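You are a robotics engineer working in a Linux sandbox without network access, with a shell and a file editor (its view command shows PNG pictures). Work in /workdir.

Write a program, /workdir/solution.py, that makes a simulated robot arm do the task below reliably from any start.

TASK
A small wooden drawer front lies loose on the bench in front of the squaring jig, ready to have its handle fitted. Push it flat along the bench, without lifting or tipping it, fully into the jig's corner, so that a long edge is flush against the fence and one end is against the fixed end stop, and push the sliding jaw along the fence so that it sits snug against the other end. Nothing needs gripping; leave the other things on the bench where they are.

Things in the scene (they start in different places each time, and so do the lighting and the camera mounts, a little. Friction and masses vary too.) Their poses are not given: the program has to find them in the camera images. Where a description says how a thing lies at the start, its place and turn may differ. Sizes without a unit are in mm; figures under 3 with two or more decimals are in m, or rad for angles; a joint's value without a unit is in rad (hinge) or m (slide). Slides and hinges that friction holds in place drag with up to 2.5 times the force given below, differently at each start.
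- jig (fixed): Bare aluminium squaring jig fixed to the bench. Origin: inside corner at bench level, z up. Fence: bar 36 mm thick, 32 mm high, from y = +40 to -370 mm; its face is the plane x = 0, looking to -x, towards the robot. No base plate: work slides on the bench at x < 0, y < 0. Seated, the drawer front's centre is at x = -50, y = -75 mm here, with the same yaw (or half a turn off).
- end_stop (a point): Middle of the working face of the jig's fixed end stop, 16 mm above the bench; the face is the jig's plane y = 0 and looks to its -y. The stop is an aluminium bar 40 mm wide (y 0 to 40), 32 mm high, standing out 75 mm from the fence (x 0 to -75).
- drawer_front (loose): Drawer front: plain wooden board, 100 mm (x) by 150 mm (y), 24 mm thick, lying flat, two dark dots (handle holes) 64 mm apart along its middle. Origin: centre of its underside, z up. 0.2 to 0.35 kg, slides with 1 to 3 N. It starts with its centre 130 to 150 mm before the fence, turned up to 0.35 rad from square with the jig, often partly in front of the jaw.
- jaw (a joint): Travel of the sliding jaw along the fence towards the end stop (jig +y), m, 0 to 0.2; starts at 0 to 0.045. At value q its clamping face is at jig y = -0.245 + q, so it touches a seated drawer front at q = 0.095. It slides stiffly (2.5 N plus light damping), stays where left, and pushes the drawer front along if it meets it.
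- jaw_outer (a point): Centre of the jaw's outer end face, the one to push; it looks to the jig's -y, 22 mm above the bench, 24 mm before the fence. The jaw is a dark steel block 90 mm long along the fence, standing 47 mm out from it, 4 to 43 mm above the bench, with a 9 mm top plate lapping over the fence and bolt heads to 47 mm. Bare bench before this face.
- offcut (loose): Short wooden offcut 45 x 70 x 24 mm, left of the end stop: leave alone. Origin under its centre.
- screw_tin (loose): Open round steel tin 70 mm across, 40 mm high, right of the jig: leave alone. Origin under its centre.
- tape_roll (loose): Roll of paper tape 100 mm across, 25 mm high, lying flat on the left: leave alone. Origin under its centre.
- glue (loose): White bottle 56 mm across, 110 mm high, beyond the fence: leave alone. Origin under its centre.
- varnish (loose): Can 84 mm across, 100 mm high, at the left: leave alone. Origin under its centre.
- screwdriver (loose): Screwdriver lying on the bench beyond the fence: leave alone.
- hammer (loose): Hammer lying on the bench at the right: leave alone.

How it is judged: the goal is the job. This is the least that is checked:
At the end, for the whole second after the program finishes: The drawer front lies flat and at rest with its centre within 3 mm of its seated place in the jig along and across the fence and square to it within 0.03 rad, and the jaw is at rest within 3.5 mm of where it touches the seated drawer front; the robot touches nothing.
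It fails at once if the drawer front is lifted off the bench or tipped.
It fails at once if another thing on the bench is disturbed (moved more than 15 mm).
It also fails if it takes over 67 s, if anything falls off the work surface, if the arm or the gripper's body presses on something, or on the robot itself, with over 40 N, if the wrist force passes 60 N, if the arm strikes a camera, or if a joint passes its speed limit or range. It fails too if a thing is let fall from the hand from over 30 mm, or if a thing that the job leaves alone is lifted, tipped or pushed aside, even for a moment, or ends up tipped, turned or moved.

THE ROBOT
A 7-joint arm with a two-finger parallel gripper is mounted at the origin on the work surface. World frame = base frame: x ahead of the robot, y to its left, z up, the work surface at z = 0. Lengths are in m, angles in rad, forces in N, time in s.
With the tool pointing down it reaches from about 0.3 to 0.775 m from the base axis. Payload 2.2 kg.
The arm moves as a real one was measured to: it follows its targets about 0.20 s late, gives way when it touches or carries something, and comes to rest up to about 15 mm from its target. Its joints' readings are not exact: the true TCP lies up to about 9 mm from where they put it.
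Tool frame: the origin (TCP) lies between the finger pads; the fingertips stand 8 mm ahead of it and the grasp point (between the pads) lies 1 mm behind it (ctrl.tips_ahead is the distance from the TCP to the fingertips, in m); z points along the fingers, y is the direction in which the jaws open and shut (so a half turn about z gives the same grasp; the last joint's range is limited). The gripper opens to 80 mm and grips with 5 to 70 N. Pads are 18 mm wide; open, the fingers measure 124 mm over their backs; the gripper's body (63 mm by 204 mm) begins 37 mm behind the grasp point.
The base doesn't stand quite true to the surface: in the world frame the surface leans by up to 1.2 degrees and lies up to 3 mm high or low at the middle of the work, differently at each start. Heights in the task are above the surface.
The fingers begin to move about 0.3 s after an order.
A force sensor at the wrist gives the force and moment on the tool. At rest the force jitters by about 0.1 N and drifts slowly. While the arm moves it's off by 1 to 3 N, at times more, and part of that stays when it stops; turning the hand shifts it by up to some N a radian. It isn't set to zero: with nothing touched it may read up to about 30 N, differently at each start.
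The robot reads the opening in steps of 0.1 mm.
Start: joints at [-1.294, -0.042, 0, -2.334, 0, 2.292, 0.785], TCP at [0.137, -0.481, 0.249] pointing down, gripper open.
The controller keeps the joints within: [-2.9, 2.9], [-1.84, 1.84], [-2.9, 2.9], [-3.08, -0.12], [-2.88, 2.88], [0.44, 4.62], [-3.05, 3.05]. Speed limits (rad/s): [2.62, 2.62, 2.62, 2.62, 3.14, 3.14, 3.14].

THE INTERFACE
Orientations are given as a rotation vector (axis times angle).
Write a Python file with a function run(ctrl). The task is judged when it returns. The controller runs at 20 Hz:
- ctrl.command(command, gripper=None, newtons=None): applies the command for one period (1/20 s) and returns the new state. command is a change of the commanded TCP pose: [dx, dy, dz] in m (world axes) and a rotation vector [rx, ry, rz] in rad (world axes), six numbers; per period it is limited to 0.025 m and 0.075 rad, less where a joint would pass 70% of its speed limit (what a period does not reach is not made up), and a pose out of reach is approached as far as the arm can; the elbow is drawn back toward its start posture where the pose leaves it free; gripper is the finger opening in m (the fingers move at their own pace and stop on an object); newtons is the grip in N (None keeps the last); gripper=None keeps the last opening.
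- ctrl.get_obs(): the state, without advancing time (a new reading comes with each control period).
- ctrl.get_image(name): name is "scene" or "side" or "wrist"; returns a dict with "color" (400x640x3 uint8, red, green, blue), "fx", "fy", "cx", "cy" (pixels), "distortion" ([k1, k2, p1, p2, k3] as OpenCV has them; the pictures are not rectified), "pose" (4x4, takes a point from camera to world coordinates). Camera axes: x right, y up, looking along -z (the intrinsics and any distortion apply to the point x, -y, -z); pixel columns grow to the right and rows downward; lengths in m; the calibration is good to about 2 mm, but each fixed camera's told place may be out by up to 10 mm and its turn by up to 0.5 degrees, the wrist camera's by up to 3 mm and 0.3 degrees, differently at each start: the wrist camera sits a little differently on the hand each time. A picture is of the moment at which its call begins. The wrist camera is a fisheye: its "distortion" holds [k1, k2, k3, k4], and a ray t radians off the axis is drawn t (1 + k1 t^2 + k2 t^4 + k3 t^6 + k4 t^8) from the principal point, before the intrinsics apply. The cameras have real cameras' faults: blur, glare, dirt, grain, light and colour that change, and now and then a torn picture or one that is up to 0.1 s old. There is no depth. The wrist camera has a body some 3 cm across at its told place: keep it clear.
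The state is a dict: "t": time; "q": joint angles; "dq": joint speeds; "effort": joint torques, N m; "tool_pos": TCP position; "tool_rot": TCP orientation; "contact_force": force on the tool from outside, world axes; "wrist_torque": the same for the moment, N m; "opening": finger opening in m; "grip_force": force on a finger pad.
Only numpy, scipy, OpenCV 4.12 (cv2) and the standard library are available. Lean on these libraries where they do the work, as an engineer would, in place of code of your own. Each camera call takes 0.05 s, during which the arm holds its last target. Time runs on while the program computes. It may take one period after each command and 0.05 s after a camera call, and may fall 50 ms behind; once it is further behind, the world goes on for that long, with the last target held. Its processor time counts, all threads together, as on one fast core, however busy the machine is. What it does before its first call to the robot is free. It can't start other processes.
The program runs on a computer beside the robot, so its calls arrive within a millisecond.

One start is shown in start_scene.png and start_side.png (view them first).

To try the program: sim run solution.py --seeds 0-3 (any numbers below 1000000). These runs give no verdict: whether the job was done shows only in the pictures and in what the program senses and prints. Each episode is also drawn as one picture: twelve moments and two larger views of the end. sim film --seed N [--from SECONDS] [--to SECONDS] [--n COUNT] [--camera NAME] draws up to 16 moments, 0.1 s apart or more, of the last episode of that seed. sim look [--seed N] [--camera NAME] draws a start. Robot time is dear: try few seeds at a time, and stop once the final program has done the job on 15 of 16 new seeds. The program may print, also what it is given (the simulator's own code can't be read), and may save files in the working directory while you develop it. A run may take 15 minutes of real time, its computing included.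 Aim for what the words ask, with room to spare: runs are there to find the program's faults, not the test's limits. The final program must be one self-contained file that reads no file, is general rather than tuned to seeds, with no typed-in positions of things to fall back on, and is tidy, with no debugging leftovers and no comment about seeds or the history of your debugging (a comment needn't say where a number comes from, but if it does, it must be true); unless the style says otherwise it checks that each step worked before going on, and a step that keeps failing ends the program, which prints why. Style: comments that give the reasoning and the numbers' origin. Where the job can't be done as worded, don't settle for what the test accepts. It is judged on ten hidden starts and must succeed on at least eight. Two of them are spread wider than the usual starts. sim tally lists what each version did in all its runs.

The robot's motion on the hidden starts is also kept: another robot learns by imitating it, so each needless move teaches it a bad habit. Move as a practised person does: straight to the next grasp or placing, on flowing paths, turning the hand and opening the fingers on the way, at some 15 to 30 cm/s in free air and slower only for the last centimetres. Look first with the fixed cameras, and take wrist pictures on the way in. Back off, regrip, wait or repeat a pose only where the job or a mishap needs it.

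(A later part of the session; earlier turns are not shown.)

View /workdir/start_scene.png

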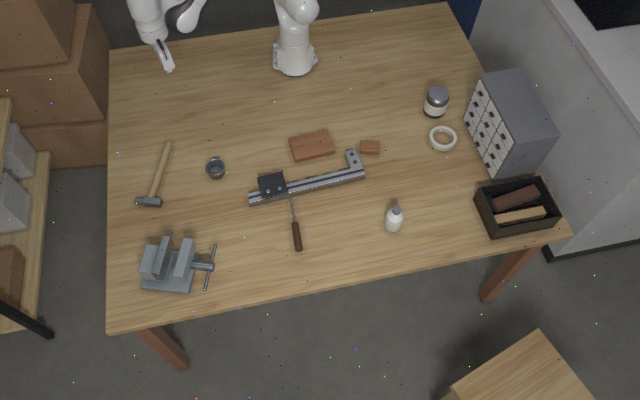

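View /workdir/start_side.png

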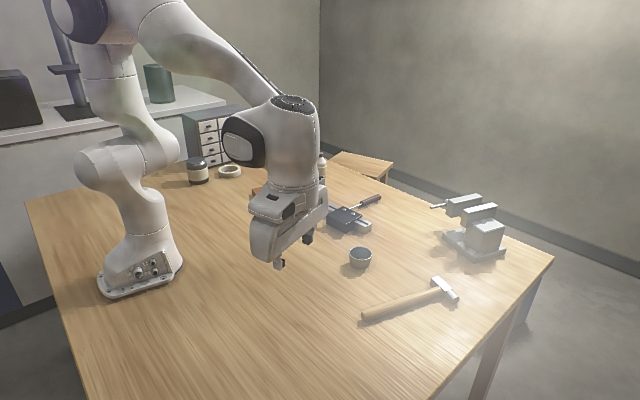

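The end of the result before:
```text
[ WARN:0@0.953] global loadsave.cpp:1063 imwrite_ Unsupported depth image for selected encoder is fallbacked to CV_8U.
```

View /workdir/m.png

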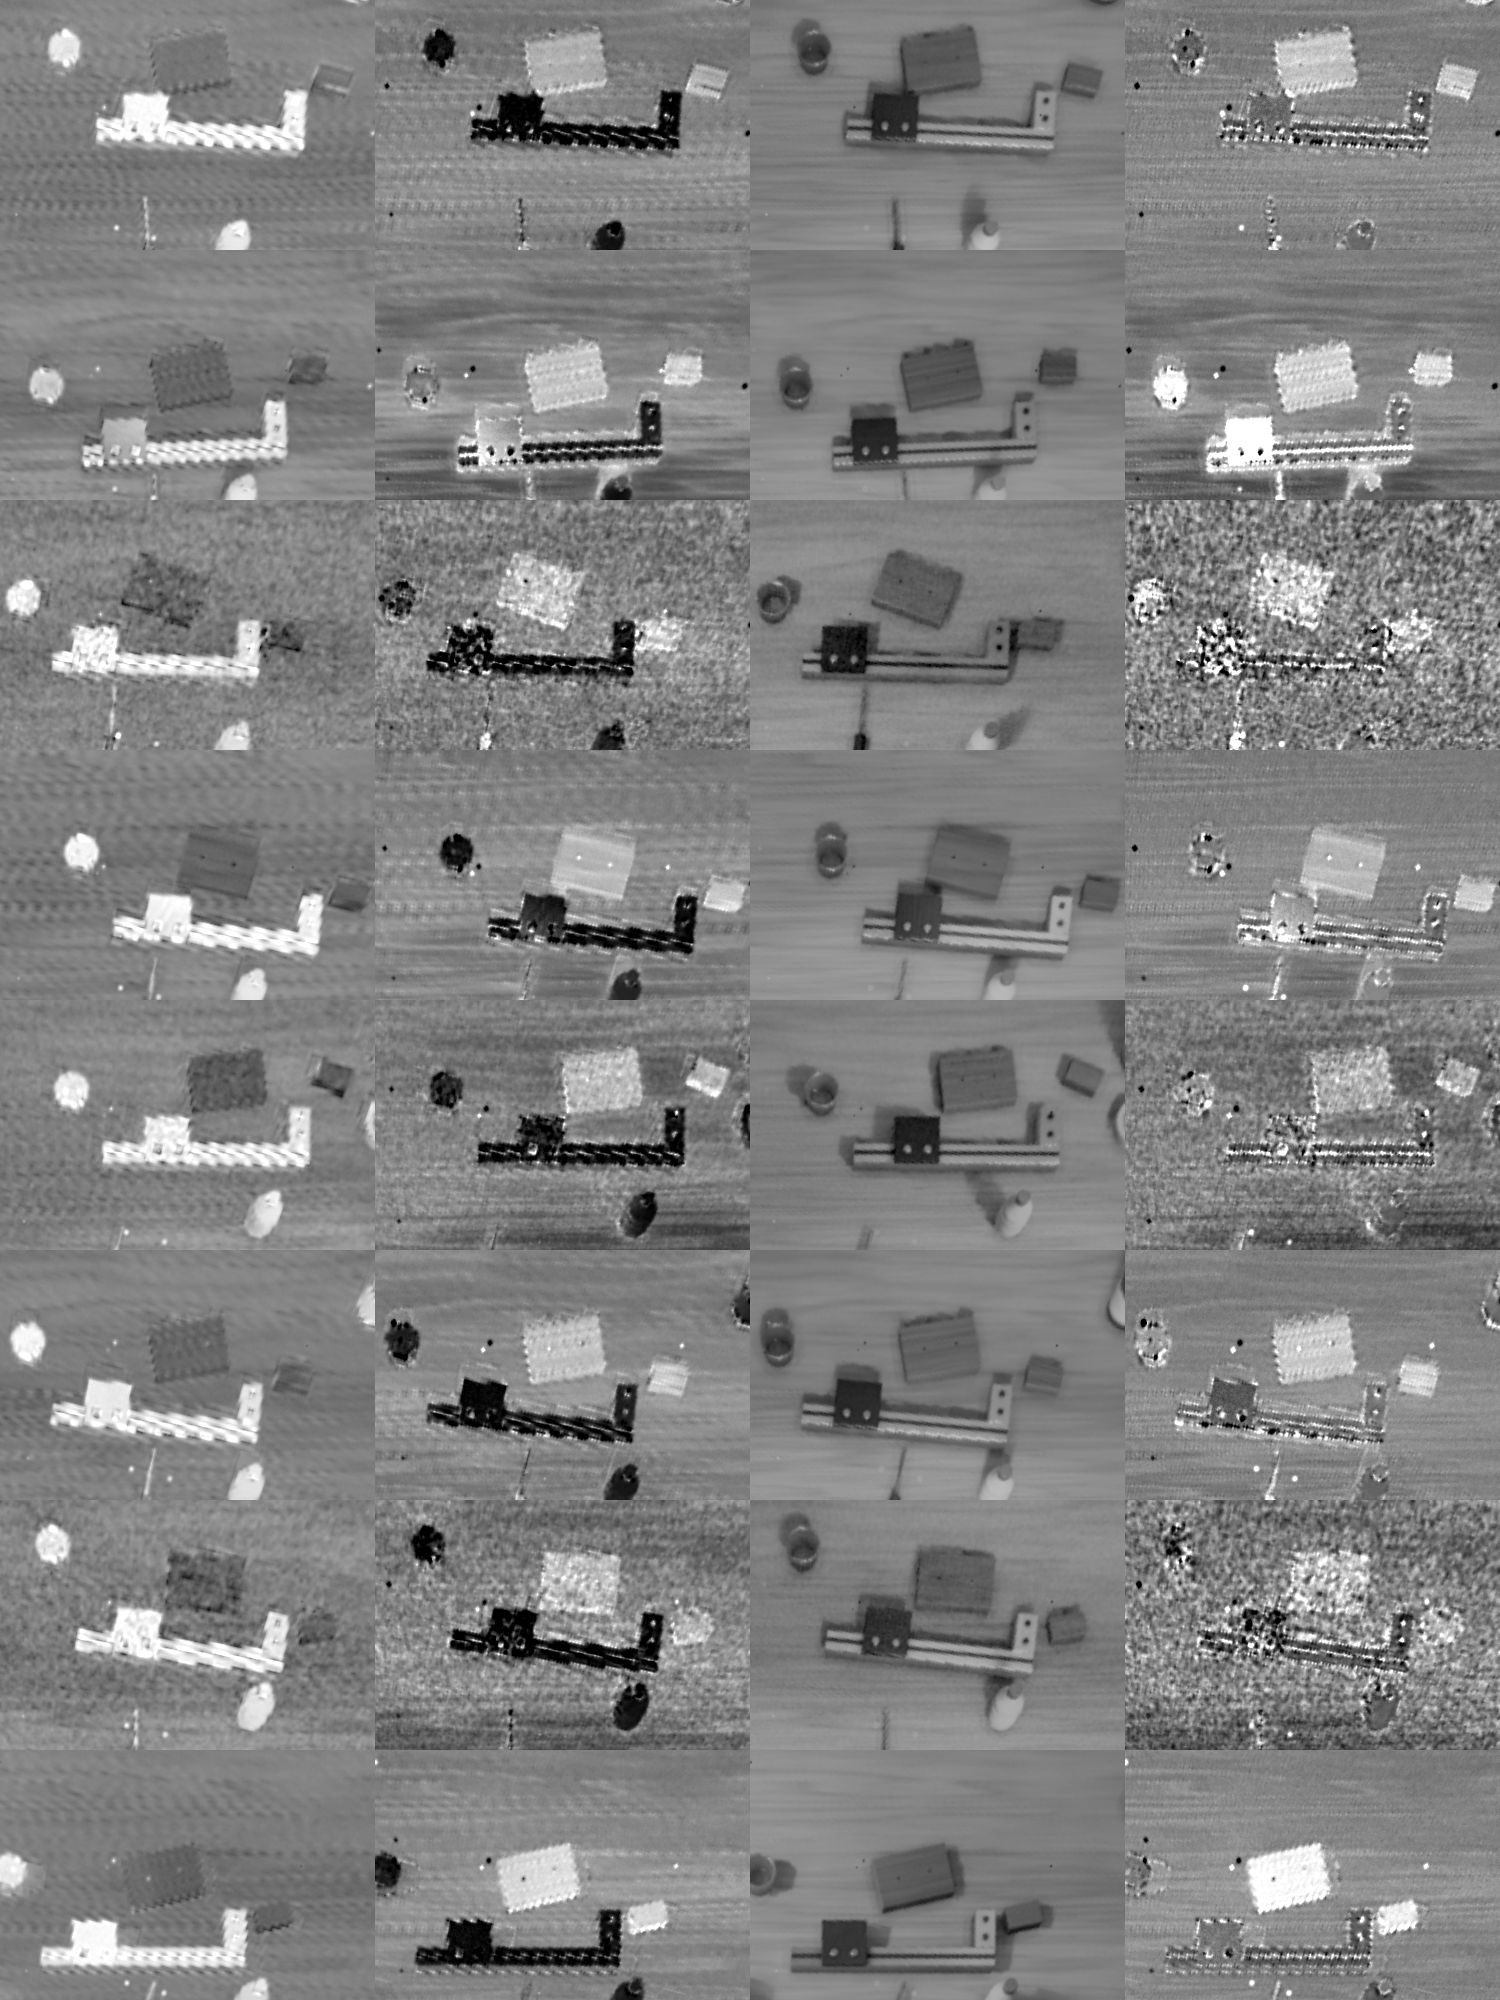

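```bash
cd /workdir; cat > t1.py <<'E'
import cv2,numpy as np,pickle,glob
out=[]
for f in sorted(glob.glob('d/f_*')):
    t=pickle.load(open(f,'rb'))[1][-2][2]['color'][:300,200:]
    l=np.log(cv2.GaussianBlur(t,(0,0),1).astype('f4')+4); l-=np.median(l.reshape(-1,3),0)
    f=[l[...,2]-l[...,0], (l[...,0]-l[...,1])*2.5]
    out.append(np.hstack([t[...,::-1]]+[cv2.cvtColor(np.clip(128+a*200,0,255).astype('u1'),8) for a in f]))
cv2.imwrite('m.png',np.vstack(out))
E
python3 t1.py
```

View /workdir/m.png

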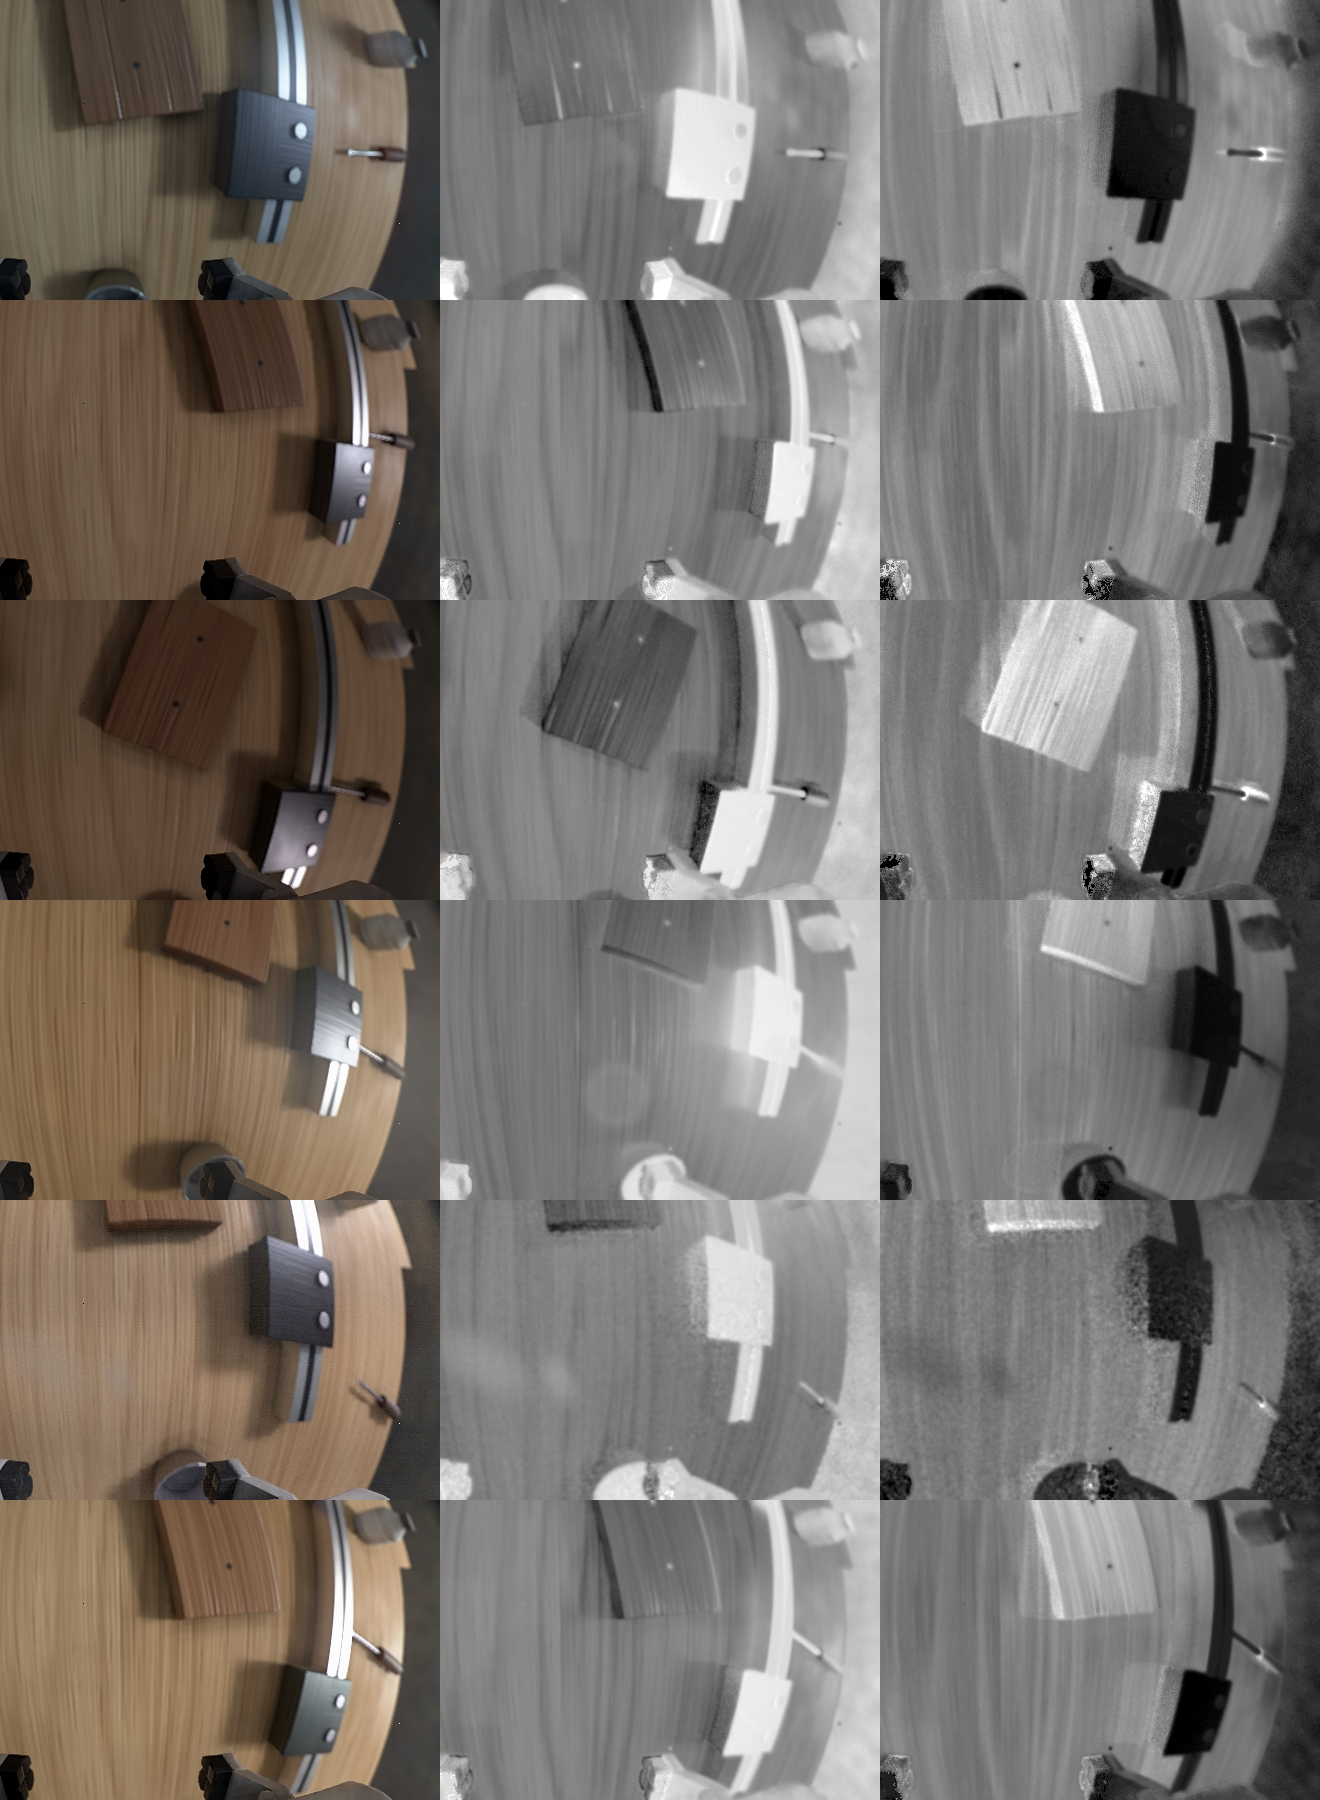

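```bash
cd /workdir; cat > vis.py <<'E'
import cv2
import numpy as np
from scipy.interpolate import BSpline
from scipy.ndimage import gaussian_filter1d
from scipy.spatial.transform import Rotation

cv2.setNumThreads(1)  # the time of all threads is charged, so more of them gain nothing

# ---- Dimensions from the task sheet, in m; boxes are (low corner, high corner) ----
HALF_W, HALF_L, BOARD_H = 0.050, 0.075, 0.024
BOARD = np.array([[-HALF_W, -HALF_L, 0.0], [HALF_W, HALF_L, BOARD_H]])
FENCE = np.array([[0.0, -0.370, 0.0], [0.036, 0.040, 0.032]])
STOP = np.array([[-0.075, 0.0, 0.0], [0.0, 0.040, 0.032]])
# At travel 0. The sheet does not say how far the top plate laps over the fence: it is
# taken to cover it, and that edge of it is never measured.
JAW = np.array([[-0.047, -0.335, 0.004], [0.038, -0.245, 0.043]])
JAW_SNUG = 0.095
# In the tool frame: the gripper's body is 63 x 204 mm and begins 38 mm behind the TCP.
HAND = np.array([[-0.032, -0.102, -0.110], [0.032, 0.102, -0.038]])
FINGER_HALF_WIDTH = 0.009  # the pads are 18 mm wide
FINGER_THICKNESS = 0.022   # (124 mm over the backs - 80 mm opening) / 2

# ---- The estimated state ----
# The jig's pose in the world as the arm's own readings have it (so it absorbs their
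# error), the jaw's travel, the board's pose in the jig frame, and a picture's age.
X, Y, Z, YAW, PITCH, ROLL, Q, BX, BY, BYAW, AGE = range(11)
BOARD_POSE = slice(BX, BYAW + 1)


class Failure(Exception):
    """A step cannot be done; the message says why."""


def turn(angle):
    """Rotation matrix about z."""
    c, s = np.cos(angle), np.sin(angle)
    return np.array([[c, -s, 0.0], [s, c, 0.0], [0.0, 0.0, 1.0]])


def frames(state):
    """World (rotation, origin) of the jig, the jaw and the board."""
    rot, origin = Rotation.from_euler("ZYX", state[YAW:ROLL + 1]).as_matrix(), state[:3]
    return {"jig": (rot, origin),
            "jaw": (rot, origin + rot[:, 1] * state[Q]),
            "board": (rot @ turn(state[BYAW]), origin + rot[:, :2] @ state[BX:BY + 1])}


def outline(box, z=None):
    """The corners of a box's top face (or of its section at height z), anticlockwise."""
    (x0, y0, _), (x1, y1, top) = box
    z = top if z is None else z
    return np.array([[x0, y0, z], [x1, y0, z], [x1, y1, z], [x0, y1, z]])


# ======================================================================================
# Seeing
# ======================================================================================

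def project(picture, points, fisheye):
    """Pixels of world points, and which of them are in the picture."""
    pose = picture["pose"]
    local = (points.reshape(-1, 3) - pose[:3, 3]) @ pose[:3, :3] * [1, -1, -1]
    ahead = local[:, 2] > 0.01
    local[~ahead, 2] = 0.01
    matrix = np.array([[picture["fx"], 0, picture["cx"]], [0, picture["fy"], picture["cy"]], [0, 0, 1]])
    lens = np.asarray(picture["distortion"], float)
    if fisheye:
        pixels = cv2.fisheye.distortPoints((local[:, :2] / local[:, 2:])[None], matrix, lens[:4])
    else:
        pixels = cv2.projectPoints(local, np.zeros(3), np.zeros(3), matrix, lens)[0]
    pixels = pixels.reshape(-1, 2)
    inside = ahead & np.all((pixels > 6) & (pixels < np.array(picture["color"].shape[1::-1]) - 7), axis=1)
    return pixels.reshape(*points.shape[:-1], 2), inside.reshape(points.shape[:-1])


def colour_cues(rgb):
    """(metal, board) cues. Ratios of colours hardly change in a shadow: the metal's top
    faces are bluer than any wood, and the board is redder than the bench."""
    red, green, blue = np.moveaxis(np.log(rgb.astype(np.float32) + 6), -1, 0)  # +6 tames noise in the dark
    return blue - red, red - green


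def top_view(picture, origin, yaw, xs, ys, z):
    """A fixed camera's picture redrawn on the level grid xs by ys of a frame, at height z."""
    # Project a coarse grid only; the map between its nodes is smooth.
    nodes = 41
    gx, gy = np.meshgrid(np.linspace(xs[0], xs[-1], nodes), np.linspace(ys[0], ys[-1], nodes), indexing="ij")
    points = np.stack([gx, gy, np.full_like(gx, z)], -1) @ turn(yaw).T + origin
    coarse = project(picture, points, fisheye=False)[0].astype(np.float32)
    cols, rows = np.meshgrid(np.linspace(0, nodes - 1, len(ys), dtype=np.float32),
                             np.linspace(0, nodes - 1, len(xs), dtype=np.float32))
    pixels = cv2.remap(coarse, cols, rows, cv2.INTER_LINEAR, borderMode=cv2.BORDER_REPLICATE)
    return cv2.remap(picture["color"], pixels, None, cv2.INTER_LINEAR, borderMode=cv2.BORDER_REPLICATE)


def match_shape(cue, xs, ys, polygons, yaws):
    """Best (score, x, y, yaw) of a shape on a top view, by normalised correlation."""
    cell, rim, best = xs[1] - xs[0], 0.02, (-1.0, 0.0, 0.0, 0.0)
    for yaw in yaws:
        turned = [(p @ turn(yaw).T)[:, :2] for p in polygons]
        low, high = np.vstack(turned).min(0) - rim, np.vstack(turned).max(0) + rim
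        shape = np.zeros(np.ceil((high - low) / cell).astype(int), np.uint8)
        for p in turned:
            cv2.fillConvexPoly(shape, np.round((p - low)[:, ::-1] / cell * 16).astype(np.int32), 255, shift=4)
        # Only the shape and a rim of bench round it count, not whatever else lies near.
        reach = 2 * round(rim / cell) - 1
        near = cv2.dilate(shape, np.ones((reach, reach), np.uint8)) > 0
        weights = np.where(near, shape - shape[near].mean(), 0).astype(np.float32)
        response = cv2.matchTemplate(cue, weights / np.abs(weights).sum(), cv2.TM_CCORR)
        _, score, _, (col, row) = cv2.minMaxLoc(response)
        if 2 * score > best[0]:
            best = (2 * score, xs[row] - low[0], ys[col] - low[1], yaw)
    return best


def survey(picture):
    """First estimate of the state, from the scene camera alone."""
    # The jig: an L of metal anywhere in the arm's reach, its fence facing the robot.
    xs, ys = np.arange(0.30, 0.90, 0.004), np.arange(-0.50, 0.55, 0.004)
    metal, _ = colour_cues(top_view(picture, np.zeros(3), 0.0, xs, ys, FENCE[1, 2]))
    metal = np.clip(metal - np.median(metal), 0, 0.3)
    jig = [outline(FENCE), outline(STOP)]
    _, x, y, yaw = match_shape(metal, xs, ys, jig, np.arange(-0.6, 0.61, 0.05))
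    origin = np.array([x, y, 0.0])
    xs, ys = np.arange(-0.13, 0.10, 0.002), np.arange(-0.43, 0.10, 0.002)
    metal, _ = colour_cues(top_view(picture, origin, yaw, xs, ys, FENCE[1, 2]))
    metal = np.clip(metal - np.median(metal), 0, 0.3)
    jig_score, x, y, more = match_shape(metal, xs, ys, jig, np.arange(-0.05, 0.051, 0.01))
    origin, yaw = origin + turn(yaw) @ [x, y, 0.0], yaw + more

    # The jaw: where along the fence metal stands out before it.
    xs, ys = np.arange(-0.040, -0.010, 0.002), np.arange(-0.37, -0.10, 0.001)
    metal, _ = colour_cues(top_view(picture, origin, yaw, xs, ys, JAW[1, 2]))
    length = round((JAW[1, 1] - JAW[0, 1]) / 0.001)
    travel = ys[np.argmax(np.convolve(metal.mean(0), np.ones(length), "valid"))] - JAW[0, 1]

    # The board: a red patch before the fence. Its outline includes the side faces that
    # the camera sees, so it is centred at half the board's height.
    xs, ys = np.arange(-0.30, 0.02, 0.002), np.arange(-0.38, 0.06, 0.002)
    metal, red = colour_cues(top_view(picture, origin, yaw, xs, ys, BOARD_H / 2))
    red = np.clip(red - np.median(red), -0.05, 0.2) * (metal - np.median(metal) < 0.12)
    board_score, bx, by, byaw = match_shape(red.astype(np.float32), xs, ys, [outline(BOARD)],
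                                            np.arange(-0.7, 0.71, 0.035))
    print('scores', jig_score, board_score)
    return np.array([*origin, yaw, 0.0, 0.0, travel, bx, by, byaw, 0.0])


def hits(box, frame, pad, eye, points):
    """Which sight lines from the eye through the points meet the padded box (slab test)."""
    rot, origin = frame
    start, rays = (eye - origin) @ rot, (points - eye) @ rot
    with np.errstate(divide="ignore", invalid="ignore"):
        a, b = (box[0] - pad - start) / rays, (box[1] + pad - start) / rays
    return np.maximum(a, b).min(1) > np.maximum(np.minimum(a, b).max(1), 0)


def visible_edges(state, eye, obs):
    """Points 8 mm apart on the edges that show clearly: a list of (part, points, outward
    directions, edge directions), each in the part's own frame."""
    world = frames(state)
    tool = (Rotation.from_rotvec(obs["tool_rot"]).as_matrix(), obs["tool_pos"])
    gap = obs["opening"] / 2
    finger = np.array([[-0.011, gap, -0.040], [0.011, gap + FINGER_THICKNESS, 0.008]])
    gripper = [HAND, finger, np.sort(finger * [1, -1, 1], axis=0)]
    solids = [("jig", FENCE), ("jig", STOP), ("jaw", JAW), ("board", BOARD)]
    found = []
    for part, box in solids:
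        rot, origin = world[part]
        corners, rows = outline(box), []
        for a, b in zip(corners, np.roll(corners, -1, axis=0)):
            length = np.linalg.norm(b - a)
            along = (b - a) / length
            out = np.cross(along, [0, 0, 1])
            if box is JAW and out[0] > 0:
                continue
            points = a + np.outer(np.linspace(0.005, length - 0.005, round(length / 0.008)), along)
            # The metal's sides mirror the bench, so its outline is that of its top. The
            # board's sides are red too: where one is seen, the outline is its foot.
            if box is BOARD and ((eye - origin) @ rot - a) @ out > 0:
                points[:, 2] = 0
            rows.append(np.hstack([points, np.tile([*out, *along], (len(points), 1))]))
        rows = np.vstack(rows)
        points = rows[:, :3] @ rot.T + origin
        clear = np.ones(len(points), bool)
        for other_part, other in solids[:3]:  # metal before or behind an edge confuses it
            if other is not box:
                clear &= ~hits(other, world[other_part], 0.004, eye, points)
        for piece in gripper:
            clear &= ~hits(piece, tool, 0.003, eye, points)
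        found.append((part, rows[clear, :3], rows[clear, 3:6], rows[clear, 6:]))
    return found


class Estimate:
    """The state and its covariance, kept up to date from wrist pictures by an iterated
    Kalman update on the distances between drawn and seen edges."""

    def __init__(self, state):
        self.state = state
        # The scene camera may be out by 10 mm and 0.5 degrees at 1.8 m, and the arm by 9 mm;
        # the bench leans by up to 0.02 rad. Within the jig, a scene pixel is 4 mm.
        self.cov = np.diag(np.square([0.013, 0.013, 0.007, 0.015, 0.012, 0.012,
                                      0.004, 0.004, 0.004, 0.04, 0.0]))
        self.last_pose = None

    def forget(self, index, value, sigma):
        """Restart some entries of the state after the hand has moved the thing."""
        self.state[index] = value
        self.cov[index, :] = self.cov[:, index] = 0
        entries = np.arange(len(self.state))[index]
        self.cov[entries, entries] = np.square(sigma)

    def update(self, picture, obs, velocity, spin):
        """Fold in one wrist picture. Returns the number of edge points that agree, by part."""
        eye = picture["pose"][:3, 3]
        self.forget(AGE, 0.0, 0.03)  # now and then a picture is up to 0.1 s old
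        # The arm's error changes with its posture (9 mm over its reach), and the camera's
        # 3 mm and 0.3 degrees turn with the hand.
        moved = turned = 0.0
        if self.last_pose is not None:
            moved = np.linalg.norm(eye - self.last_pose[:3, 3])
            turned = Rotation.from_matrix(picture["pose"][:3, :3] @ self.last_pose[:3, :3].T).magnitude()
        shift, lean = 0.0003 + 0.01 * moved + 0.003 * turned, 0.001 + 0.005 * turned
        prior = self.cov + np.diag(np.square([shift, shift, 0.0003 + 0.01 * moved, lean, lean, lean, 0, 0, 0, 0, 0]))

        edges = visible_edges(self.state, eye, obs)
        parts = np.concatenate([[part] * len(points) for part, points, _, _ in edges])

        def draw(state, outward=0.0, along=0.0):
            world = frames(state)
            points = np.vstack([(p + outward * o + along * a) @ world[part][0].T + world[part][1]
                                for part, p, o, a in edges])
            # Seen from where the camera was earlier, things lie further along its motion.
            points += state[AGE] * (velocity + np.cross(spin, points - obs["tool_pos"]))
            return project(picture, points, fisheye=True)

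        state, information = self.state.copy(), np.linalg.inv(prior)
        if len(parts) < 15 or draw(state)[1].sum() < 15:
            return {}
        for reach in (36, 12, 5, 4):  # pixels searched to each side
            pixels, inside = draw(state)
            tangent = draw(state, along=1e-4)[0] - pixels
            tangent /= np.linalg.norm(tangent, axis=1, keepdims=True) + 1e-12
            normal = tangent[:, ::-1] * [1, -1]
            normal *= np.sign(np.sum((draw(state, outward=1e-4)[0] - pixels) * normal, axis=1))[:, None]
            if reach > 10:  # later steps are too small to change the slopes
                slopes = np.stack([np.sum((draw(state + 1e-5 * e)[0] - pixels) * normal, axis=1) / 1e-5
                                   for e in np.eye(len(state))], axis=1)
            spread = np.sqrt(np.einsum("ij,jk,ik->i", slopes, prior, slopes)) + 3
            offset, strong = find_edges(picture["color"], pixels, normal, tangent, parts == "board", reach, spread)
            use = inside & strong
            step = np.zeros(len(state))
            for scale in np.geomspace(reach, max(reach / 6, 1.0), 6):  # reweighting sheds false edges
                # 2 pixels, not the fraction of one that an edge is found to: neighbours share errors.
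                weight = use / (1 + ((offset - slopes @ step) / scale) ** 2) / 2.0 ** 2
                hessian = information + slopes.T @ (slopes * weight[:, None])
                step = np.linalg.solve(hessian, slopes.T @ (weight * offset) + information @ (self.state - state))
            state = state + step
        agree = use & (np.abs(offset - slopes @ step) < 1.5)
        self.dbg = (draw(state)[0], inside, agree, pixels + normal * offset[:, None], use, state.copy())
        if agree.sum() < max(15, 0.55 * inside.sum()):  # torn, blurred or mismatched
            return {}
        self.state, self.cov, self.last_pose = state, np.linalg.inv(hessian), picture["pose"]
        return {part: int(np.sum(agree & (parts == part))) for part in ("jig", "jaw", "board")}


def find_edges(image, pixels, normal, tangent, on_board, reach, spread):
    """Offset of the seen edge from each pixel along its outward normal, and if it is clear."""
    margin = 4
    steps = np.arange(-reach - margin, reach + margin + 1)
    line = pixels[:, None] + steps[:, None] * normal[:, None]
    rgb = np.mean([cv2.remap(image, (line + side * tangent[:, None]).astype(np.float32), None, cv2.INTER_LINEAR,
                             borderMode=cv2.BORDER_REPLICATE) for side in (-3, -1.5, 0, 1.5, 3)], axis=0)
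    metal, red = colour_cues(rgb)
    # Outward, the cue drops; the board's drop is about a third of the metal's.
    cue = np.where(on_board[:, None], 3 * red, metal)
    drop = np.maximum(-gaussian_filter1d(cue, 1.5, axis=1, order=1, mode="nearest"), 0)
    if reach > 10:
        score = np.minimum(drop, 0.08) + 0.1 * drop
        score *= np.exp(-0.5 * (steps / (2.5 * spread[:, None])) ** 2)
    else:
        # Blur drags a colour ratio's edge towards the darker side, so the last passes
        # place it by the colour's own gradient.
        change = np.linalg.norm(gaussian_filter1d(rgb, 1.0, axis=1, order=1, mode="nearest"), axis=2)
        score = change * np.sqrt(drop)
    best = margin + np.argmax(score[:, margin:-margin], axis=1)
    rows = np.arange(len(pixels))
    before, peak, after = (score[rows, best + k] for k in (-1, 0, 1))
    fraction = np.clip(0.5 * (before - after) / np.minimum(before - 2 * peak + after, -1e-9), -0.5, 0.5)
    return steps[best] + fraction, (drop[rows, best] > 0.015) & (peak >= np.maximum(before, after))
E
cat > t2.py <<'E'
import pickle,glob,time,sys
from vis import *
np.set_printoptions(precision=1,suppress=True,linewidth=200)
def ov(im,e):
    t=cv2.resize(im['color'][...,::-1],None,fx=1.5,fy=1.5)
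    t=np.clip(t*(120/t.mean()),0,255).astype('u1')
    p,ins,ag,s,use,_=e.dbg
    for a,b,c in zip(p,ins,ag):
        if b: cv2.circle(t,tuple(int(v) for v in ((a+.5)*1.5-.5)*16),24,(0,255,0) if c else (0,0,255),-1,cv2.LINE_AA,4)
    return t
if __name__=='__main__':
  out=[]
  for f in sorted(glob.glob('d/f_*')):
    log,ims=pickle.load(open(f,'rb'))
    t=time.process_time();s=survey(ims[0][2]);print(f,time.process_time()-t,s*1e3);print(survey(ims[1][2])*1e3)
    e=Estimate(s)
    for n,o,im in ims:
        if n!='wrist' or o['t']<5:continue
        pr=[l[2] for l in log if l[2]['t']<o['t']-.01][-1];dt=o['t']-pr['t']
        v=(o['tool_pos']-pr['tool_pos'])/dt;w=(Rotation.from_rotvec(o['tool_rot'])*Rotation.from_rotvec(pr['tool_rot']).inv()).as_rotvec()/dt
        t=time.process_time();r=e.update(im,o,v,w);print(o['t'],'%.3f'%(time.process_time()-t),e.state*1e3,r)
    out.append(ov(im,e))
  cv2.imwrite('m.png',np.vstack([np.hstack(out[i:i+2]) for i in range(0,6,2)]))
E
OMP_NUM_THREADS=1 python3 t2.py
```

View /workdir/m.png

```text
scores 0.18934807181358337 0.06580477207899094
d/f_142866.pkl 0.17467223200000004 [ 556.4  217.4    0.   -40.     0.     0.    10.  -131.3 -187.1  245.     0. ]
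scores 0.1893417239189148 0.06523068249225616
[ 556.4  217.4    0.   -40.     0.     0.    10.  -131.3 -187.1  245.     0. ]
5.1 0.030 [ 573.7  210.4    5.7  -40.6  -10.5   14.    10.5 -133.3 -191.6  210.4  -23.2] {'jig': 27, 'jaw': 7, 'board': 51}
5.55 0.029 [ 577.6  204.9    6.3  -55.3  -10.6   16.1   10.1 -133.3 -190.9  208.1    1. ] {'jig': 19, 'jaw': 10, 'board': 51}
5.8 0.035 [ 577.7  204.6    6.6  -55.7  -11.4   16.7   10.2 -133.3 -190.7  207.9    0.2] {'jig': 19, 'jaw': 10, 'board': 52}
6.3 0.031 [ 577.7  204.2    6.9  -55.6  -15.1   15.7   10.6 -133.2 -190.4  207.3    5.1] {'jig': 17, 'jaw': 12, 'board': 52}
6.75 0.028 [ 577.3  202.     7.7  -57.2  -24.5   11.9   12.1 -133.  -190.   209.8   12.4] {'jig': 9, 'jaw': 14, 'board': 46}
7.2 0.028 [ 578.   201.1    7.7  -57.1  -32.5   11.8   12.7 -132.8 -189.7  210.4    0.5] {'jig': 17, 'jaw': 14, 'board': 40}
7.65 0.029 [ 577.7  200.1    7.9  -56.9  -37.4   12.6   13.1 -132.7 -189.3  210.2    5.2] {'jig': 32, 'jaw': 15, 'board': 21}
8.1 0.029 [ 577.4  199.9    8.   -55.4  -40.8   12.9   13.3 -132.7 -189.1  210.1    0.1] {'jig': 38, 'jaw': 15, 'board': 24}
8.35 0.032 [ 577.4  199.8    8.   -54.7  -43.3   13.2   13.5 -132.7 -188.9  209.9   -0. ] {'jig': 36, 'jaw': 15, 'board': 24}
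scores 0.21740339696407318 0.07175501435995102
d/f_143824.pkl 0.16829959900000002 [ 679.9  182.     0.    40.     0.     0.     7.  -137.7 -141.4  175.     0. ]
scores 0.21787774562835693 0.07153042405843735
[ 679.9  182.     0.    40.     0.     0.     7.  -139.7 -141.4  175.     0. ]
5.1 0.036 [ 679.8  183.9    1.5   36.6   -1.7    3.6    7.  -140.  -142.   189.4   -5.6] {'jig': 0, 'jaw': 0, 'board': 26}
5.55 0.044 [ 681.   182.3    1.2   35.3   -1.9    4.2    7.  -140.3 -142.1  183.9    0. ] {'jig': 0, 'jaw': 0, 'board': 24}
5.8 0.042 [ 681.1  182.3    1.1   35.2   -1.9    4.3    7.  -140.3 -142.1  183.3    0. ] {'jig': 0, 'jaw': 0, 'board': 21}
6.3 0.043 [ 681.4  182.4    1.    35.5   -1.7    4.1    7.  -140.4 -142.1  184.4    5.7] {'jig': 0, 'jaw': 0, 'board': 22}
6.75 0.041 [ 682.2  179.8    1.6   37.   -11.3   -8.1    7.  -142.2 -140.   178.4   -0.3] {'jig': 5, 'jaw': 0, 'board': 21}
7.2 0.042 [ 684.   178.4    2.    38.5  -14.1   -7.7    5.8 -144.4 -139.2  177.8    1. ] {'jig': 14, 'jaw': 2, 'board': 18}
7.65 0.041 [ 684.9  177.9    2.8   38.   -20.7   -3.9    5.8 -145.1 -139.4  178.6   -3.6] {'jig': 39, 'jaw': 2, 'board': 30}
8.1 0.040 [ 685.6  177.3    3.1   36.7  -24.4   -2.6    5.7 -145.  -139.2  177.7   -1.4] {'jig': 37, 'jaw': 2, 'board': 35}
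8.35 0.040 [ 686.   177.2    3.1   36.7  -27.2   -2.     5.8 -144.9 -139.   176.3   -0.1] {'jig': 37, 'jaw': 2, 'board': 33}
scores 0.21699704229831696 0.08041529357433319
d/f_145787.pkl 0.19020514099999986 [ 616.8  125.4    0.   -30.     0.     0.     3.  -139.3 -150.4 -350.     0. ]
scores 0.21061517298221588 0.09179627150297165
[ 616.8  125.4    0.   -30.     0.     0.     2.  -143.2 -149.2 -315.     0. ]
5.1 0.045 [ 629.2  131.4    3.5  -32.9   -1.2    2.7    3.  -142.  -150.6 -323.8   -7.4] {'jig': 9, 'jaw': 0, 'board': 39}
5.55 0.046 [ 630.8  129.3    3.5  -35.8   -2.7    3.1    3.  -142.8 -150.4 -328.9   -0.2] {'jig': 2, 'jaw': 0, 'board': 37}
5.8 0.044 [ 630.9  129.2    3.6  -36.    -3.6    3.2    3.  -142.8 -150.4 -328.7    0.2] {'jig': 2, 'jaw': 0, 'board': 36}
6.3 0.043 [ 630.4  128.5    4.1  -41.2   -5.1    6.6    2.2 -141.6 -150.2 -323.9   -4.6] {'jig': 0, 'jaw': 5, 'board': 36}
6.75 0.044 [ 630.8  127.9    4.4  -43.6  -11.8    4.1    2.7 -141.4 -149.8 -320.5   -2.2] {'jig': 8, 'jaw': 13, 'board': 39}
7.2 0.044 [ 630.3  127.9    5.5  -44.1  -21.9    6.5    3.3 -141.5 -149.4 -320.    -6.6] {'jig': 36, 'jaw': 14, 'board': 32}
7.65 0.043 [ 630.4  128.     4.5  -45.6  -26.4    8.     3.2 -141.5 -149.5 -319.2    3.8] {'jig': 46, 'jaw': 9, 'board': 45}
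8.1 0.042 [ 630.5  128.2    4.1  -44.7  -28.8    8.2    3.2 -141.7 -149.6 -319.     0.8] {'jig': 50, 'jaw': 8, 'board': 49}
8.35 0.044 [ 630.6  128.2    3.9  -44.   -30.6    8.7    3.2 -141.7 -149.5 -319.2    0. ] {'jig': 50, 'jaw': 8, 'board': 50}
scores 0.21460004150867462 0.051694922149181366
d/f_146192.pkl 0.20373197900000006 [ 666.2  246.1    0.   -80.     0.     0.    28.  -131.7 -169.4 -175.     0. ]
scores 0.21386930346488953 0.05235204100608826
[ 666.2  246.1    0.   -80.     0.     0.    28.  -131.7 -169.4 -175.     0. ]
5.1 0.043 [ 670.5  233.4    6.2  -79.    -0.7    2.6   28.  -133.  -172.6 -170.6  -19. ] {'jig': 9, 'jaw': 0, 'board': 33}
5.55 0.043 [ 674.9  230.9    5.2  -83.4   -2.4    5.6   28.  -134.1 -172.8 -179.7   -2.2] {'jig': 1, 'jaw': 0, 'board': 34}
5.8 0.036 [ 675.3  231.5    4.8  -83.4   -3.7    6.5   28.  -134.1 -173.  -181.8    0.5] {'jig': 1, 'jaw': 0, 'board': 32}
6.3 0.036 [ 675.4  231.7    4.6  -83.5   -4.5    7.    28.  -134.2 -173.1 -181.5    0.7] {'jig': 0, 'jaw': 0, 'board': 27}
6.75 0.036 [ 675.4  229.     5.5  -84.   -11.2    1.7   28.  -134.3 -171.5 -180.1   -1.8] {'jig': 7, 'jaw': 0, 'board': 23}
7.2 0.035 [ 676.2  229.3    6.1  -84.2  -16.4    2.5   27.5 -134.3 -170.6 -179.7  -10.6] {'jig': 15, 'jaw': 1, 'board': 14}
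7.65 0.036 [ 676.5  223.9    6.7  -84.1  -24.7    8.2   27.5 -134.1 -169.4 -177.9   -1.8] {'jig': 32, 'jaw': 2, 'board': 15}
8.1 0.035 [ 677.4  223.3    7.1  -84.3  -30.3   11.    27.6 -134.3 -168.9 -176.2   -0.8] {'jig': 37, 'jaw': 2, 'board': 15}
8.35 0.036 [ 677.7  223.3    7.2  -83.9  -34.5   12.5   27.7 -134.4 -168.6 -174.9   -0.1] {'jig': 37, 'jaw': 2, 'board': 19}
scores 0.20893074572086334 0.07956243306398392
d/f_147274.pkl 0.20077431900000065 [ 592.   228.3    0.   -10.     0.     0.    42.  -137.7 -123.4  175.     0. ]
scores 0.20930618047714233 0.07911431789398193
[ 592.   226.3    0.   -10.     0.     0.    44.  -136.4 -120.2  105.     0. ]
5.1 0.047 [ 594.8  230.2    6.2  -14.7   -2.2    8.5   42.  -137.7 -125.2  130.7  -12. ] {'jig': 33, 'jaw': 0, 'board': 54}
5.55 0.048 [ 597.8  227.1    6.3  -18.7    0.7    8.6   42.  -138.4 -124.7  125.1    0.2] {'jig': 18, 'jaw': 0, 'board': 60}
5.8 0.047 [ 597.8  226.9    6.4  -18.4    1.4    9.4   42.  -138.4 -124.5  124.7    0.4] {'jig': 15, 'jaw': 0, 'board': 61}
6.3 0.048 [ 597.8  227.     6.3  -17.6    1.5    9.3   42.  -138.5 -124.6  124.1    3.3] {'jig': 14, 'jaw': 0, 'board': 59}
6.75 0.048 [ 598.3  225.6    6.9  -12.1   -5.8    1.1   41.8 -139.3 -123.7  117.7    1.1] {'jig': 14, 'jaw': 1, 'board': 40}
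7.2 0.049 [ 598.3  222.4    7.5  -17.6  -13.6   -0.9   43.  -138.2 -123.6  123.5    2. ] {'jig': 21, 'jaw': 12, 'board': 23}
7.65 0.048 [ 598.   222.4    7.7  -19.5  -17.    -2.2   43.6 -137.9 -123.5  124.9    2.3] {'jig': 28, 'jaw': 15, 'board': 12}
8.1 0.048 [ 597.5  222.3    7.7  -18.3  -18.6   -2.3   43.8 -137.9 -123.3  124.1    0.3] {'jig': 34, 'jaw': 14, 'board': 10}
8.35 0.048 [ 597.5  222.3    7.9  -18.4  -20.1   -2.    43.9 -137.9 -123.2  124.2   -0. ] {'jig': 34, 'jaw': 14, 'board': 11}
scores 0.2000637650489807 0.06881385296583176
d/f_148209.pkl 0.18009174999999988 [ 642.2  125.8    0.   -90.     0.     0.    26.  -143.2 -108.1  280.     0. ]
scores 0.20121662318706512 0.06769130378961563
[ 642.2  125.8    0.   -90.     0.     0.    26.  -143.3 -109.1  245.     0. ]
5.1 0.043 [ 658.7  121.8    5.8  -89.1    0.4   -0.1   26.  -141.6 -108.4  265.5  -10.4] {'jig': 0, 'jaw': 0, 'board': 30}
5.55 0.042 [ 659.7  119.3    5.5  -90.8    0.3   -0.1   26.  -141.6 -108.3  257.6    0. ] {'jig': 0, 'jaw': 0, 'board': 29}
5.8 0.041 [ 659.9  119.3    5.4  -91.2    0.4   -0.4   26.  -141.6 -108.3  257.4    0.2] {'jig': 0, 'jaw': 0, 'board': 30}
6.3 0.042 [ 659.9  119.3    5.4  -91.4    0.1   -0.4   26.  -141.6 -108.3  257.4    0.6] {'jig': 0, 'jaw': 0, 'board': 31}
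6.75 0.042 [ 661.4  119.9    5.5  -83.8   -4.9   -7.9   27.3 -143.9 -108.5  248.     2.4] {'jig': 14, 'jaw': 0, 'board': 23}
7.2 0.040 [ 660.4  119.6    6.1  -85.2   -8.6   -7.7   29.4 -142.8 -109.5  249.5   -0.6] {'jig': 27, 'jaw': 2, 'board': 25}
7.65 0.041 [ 659.7  119.5    6.2  -85.7  -12.9   -6.8   29.1 -142.3 -109.5  249.    -2.4] {'jig': 33, 'jaw': 1, 'board': 30}
8.1 0.039 [ 660.3  119.3    6.4  -87.5  -16.4   -5.7   28.9 -142.  -109.3  248.9   -0.7] {'jig': 40, 'jaw': 0, 'board': 29}
8.35 0.040 [ 660.4  119.3    6.4  -87.8  -19.2   -5.2   28.7 -141.9 -109.3  248.7   -0.1] {'jig': 40, 'jaw': 0, 'board': 27}
```

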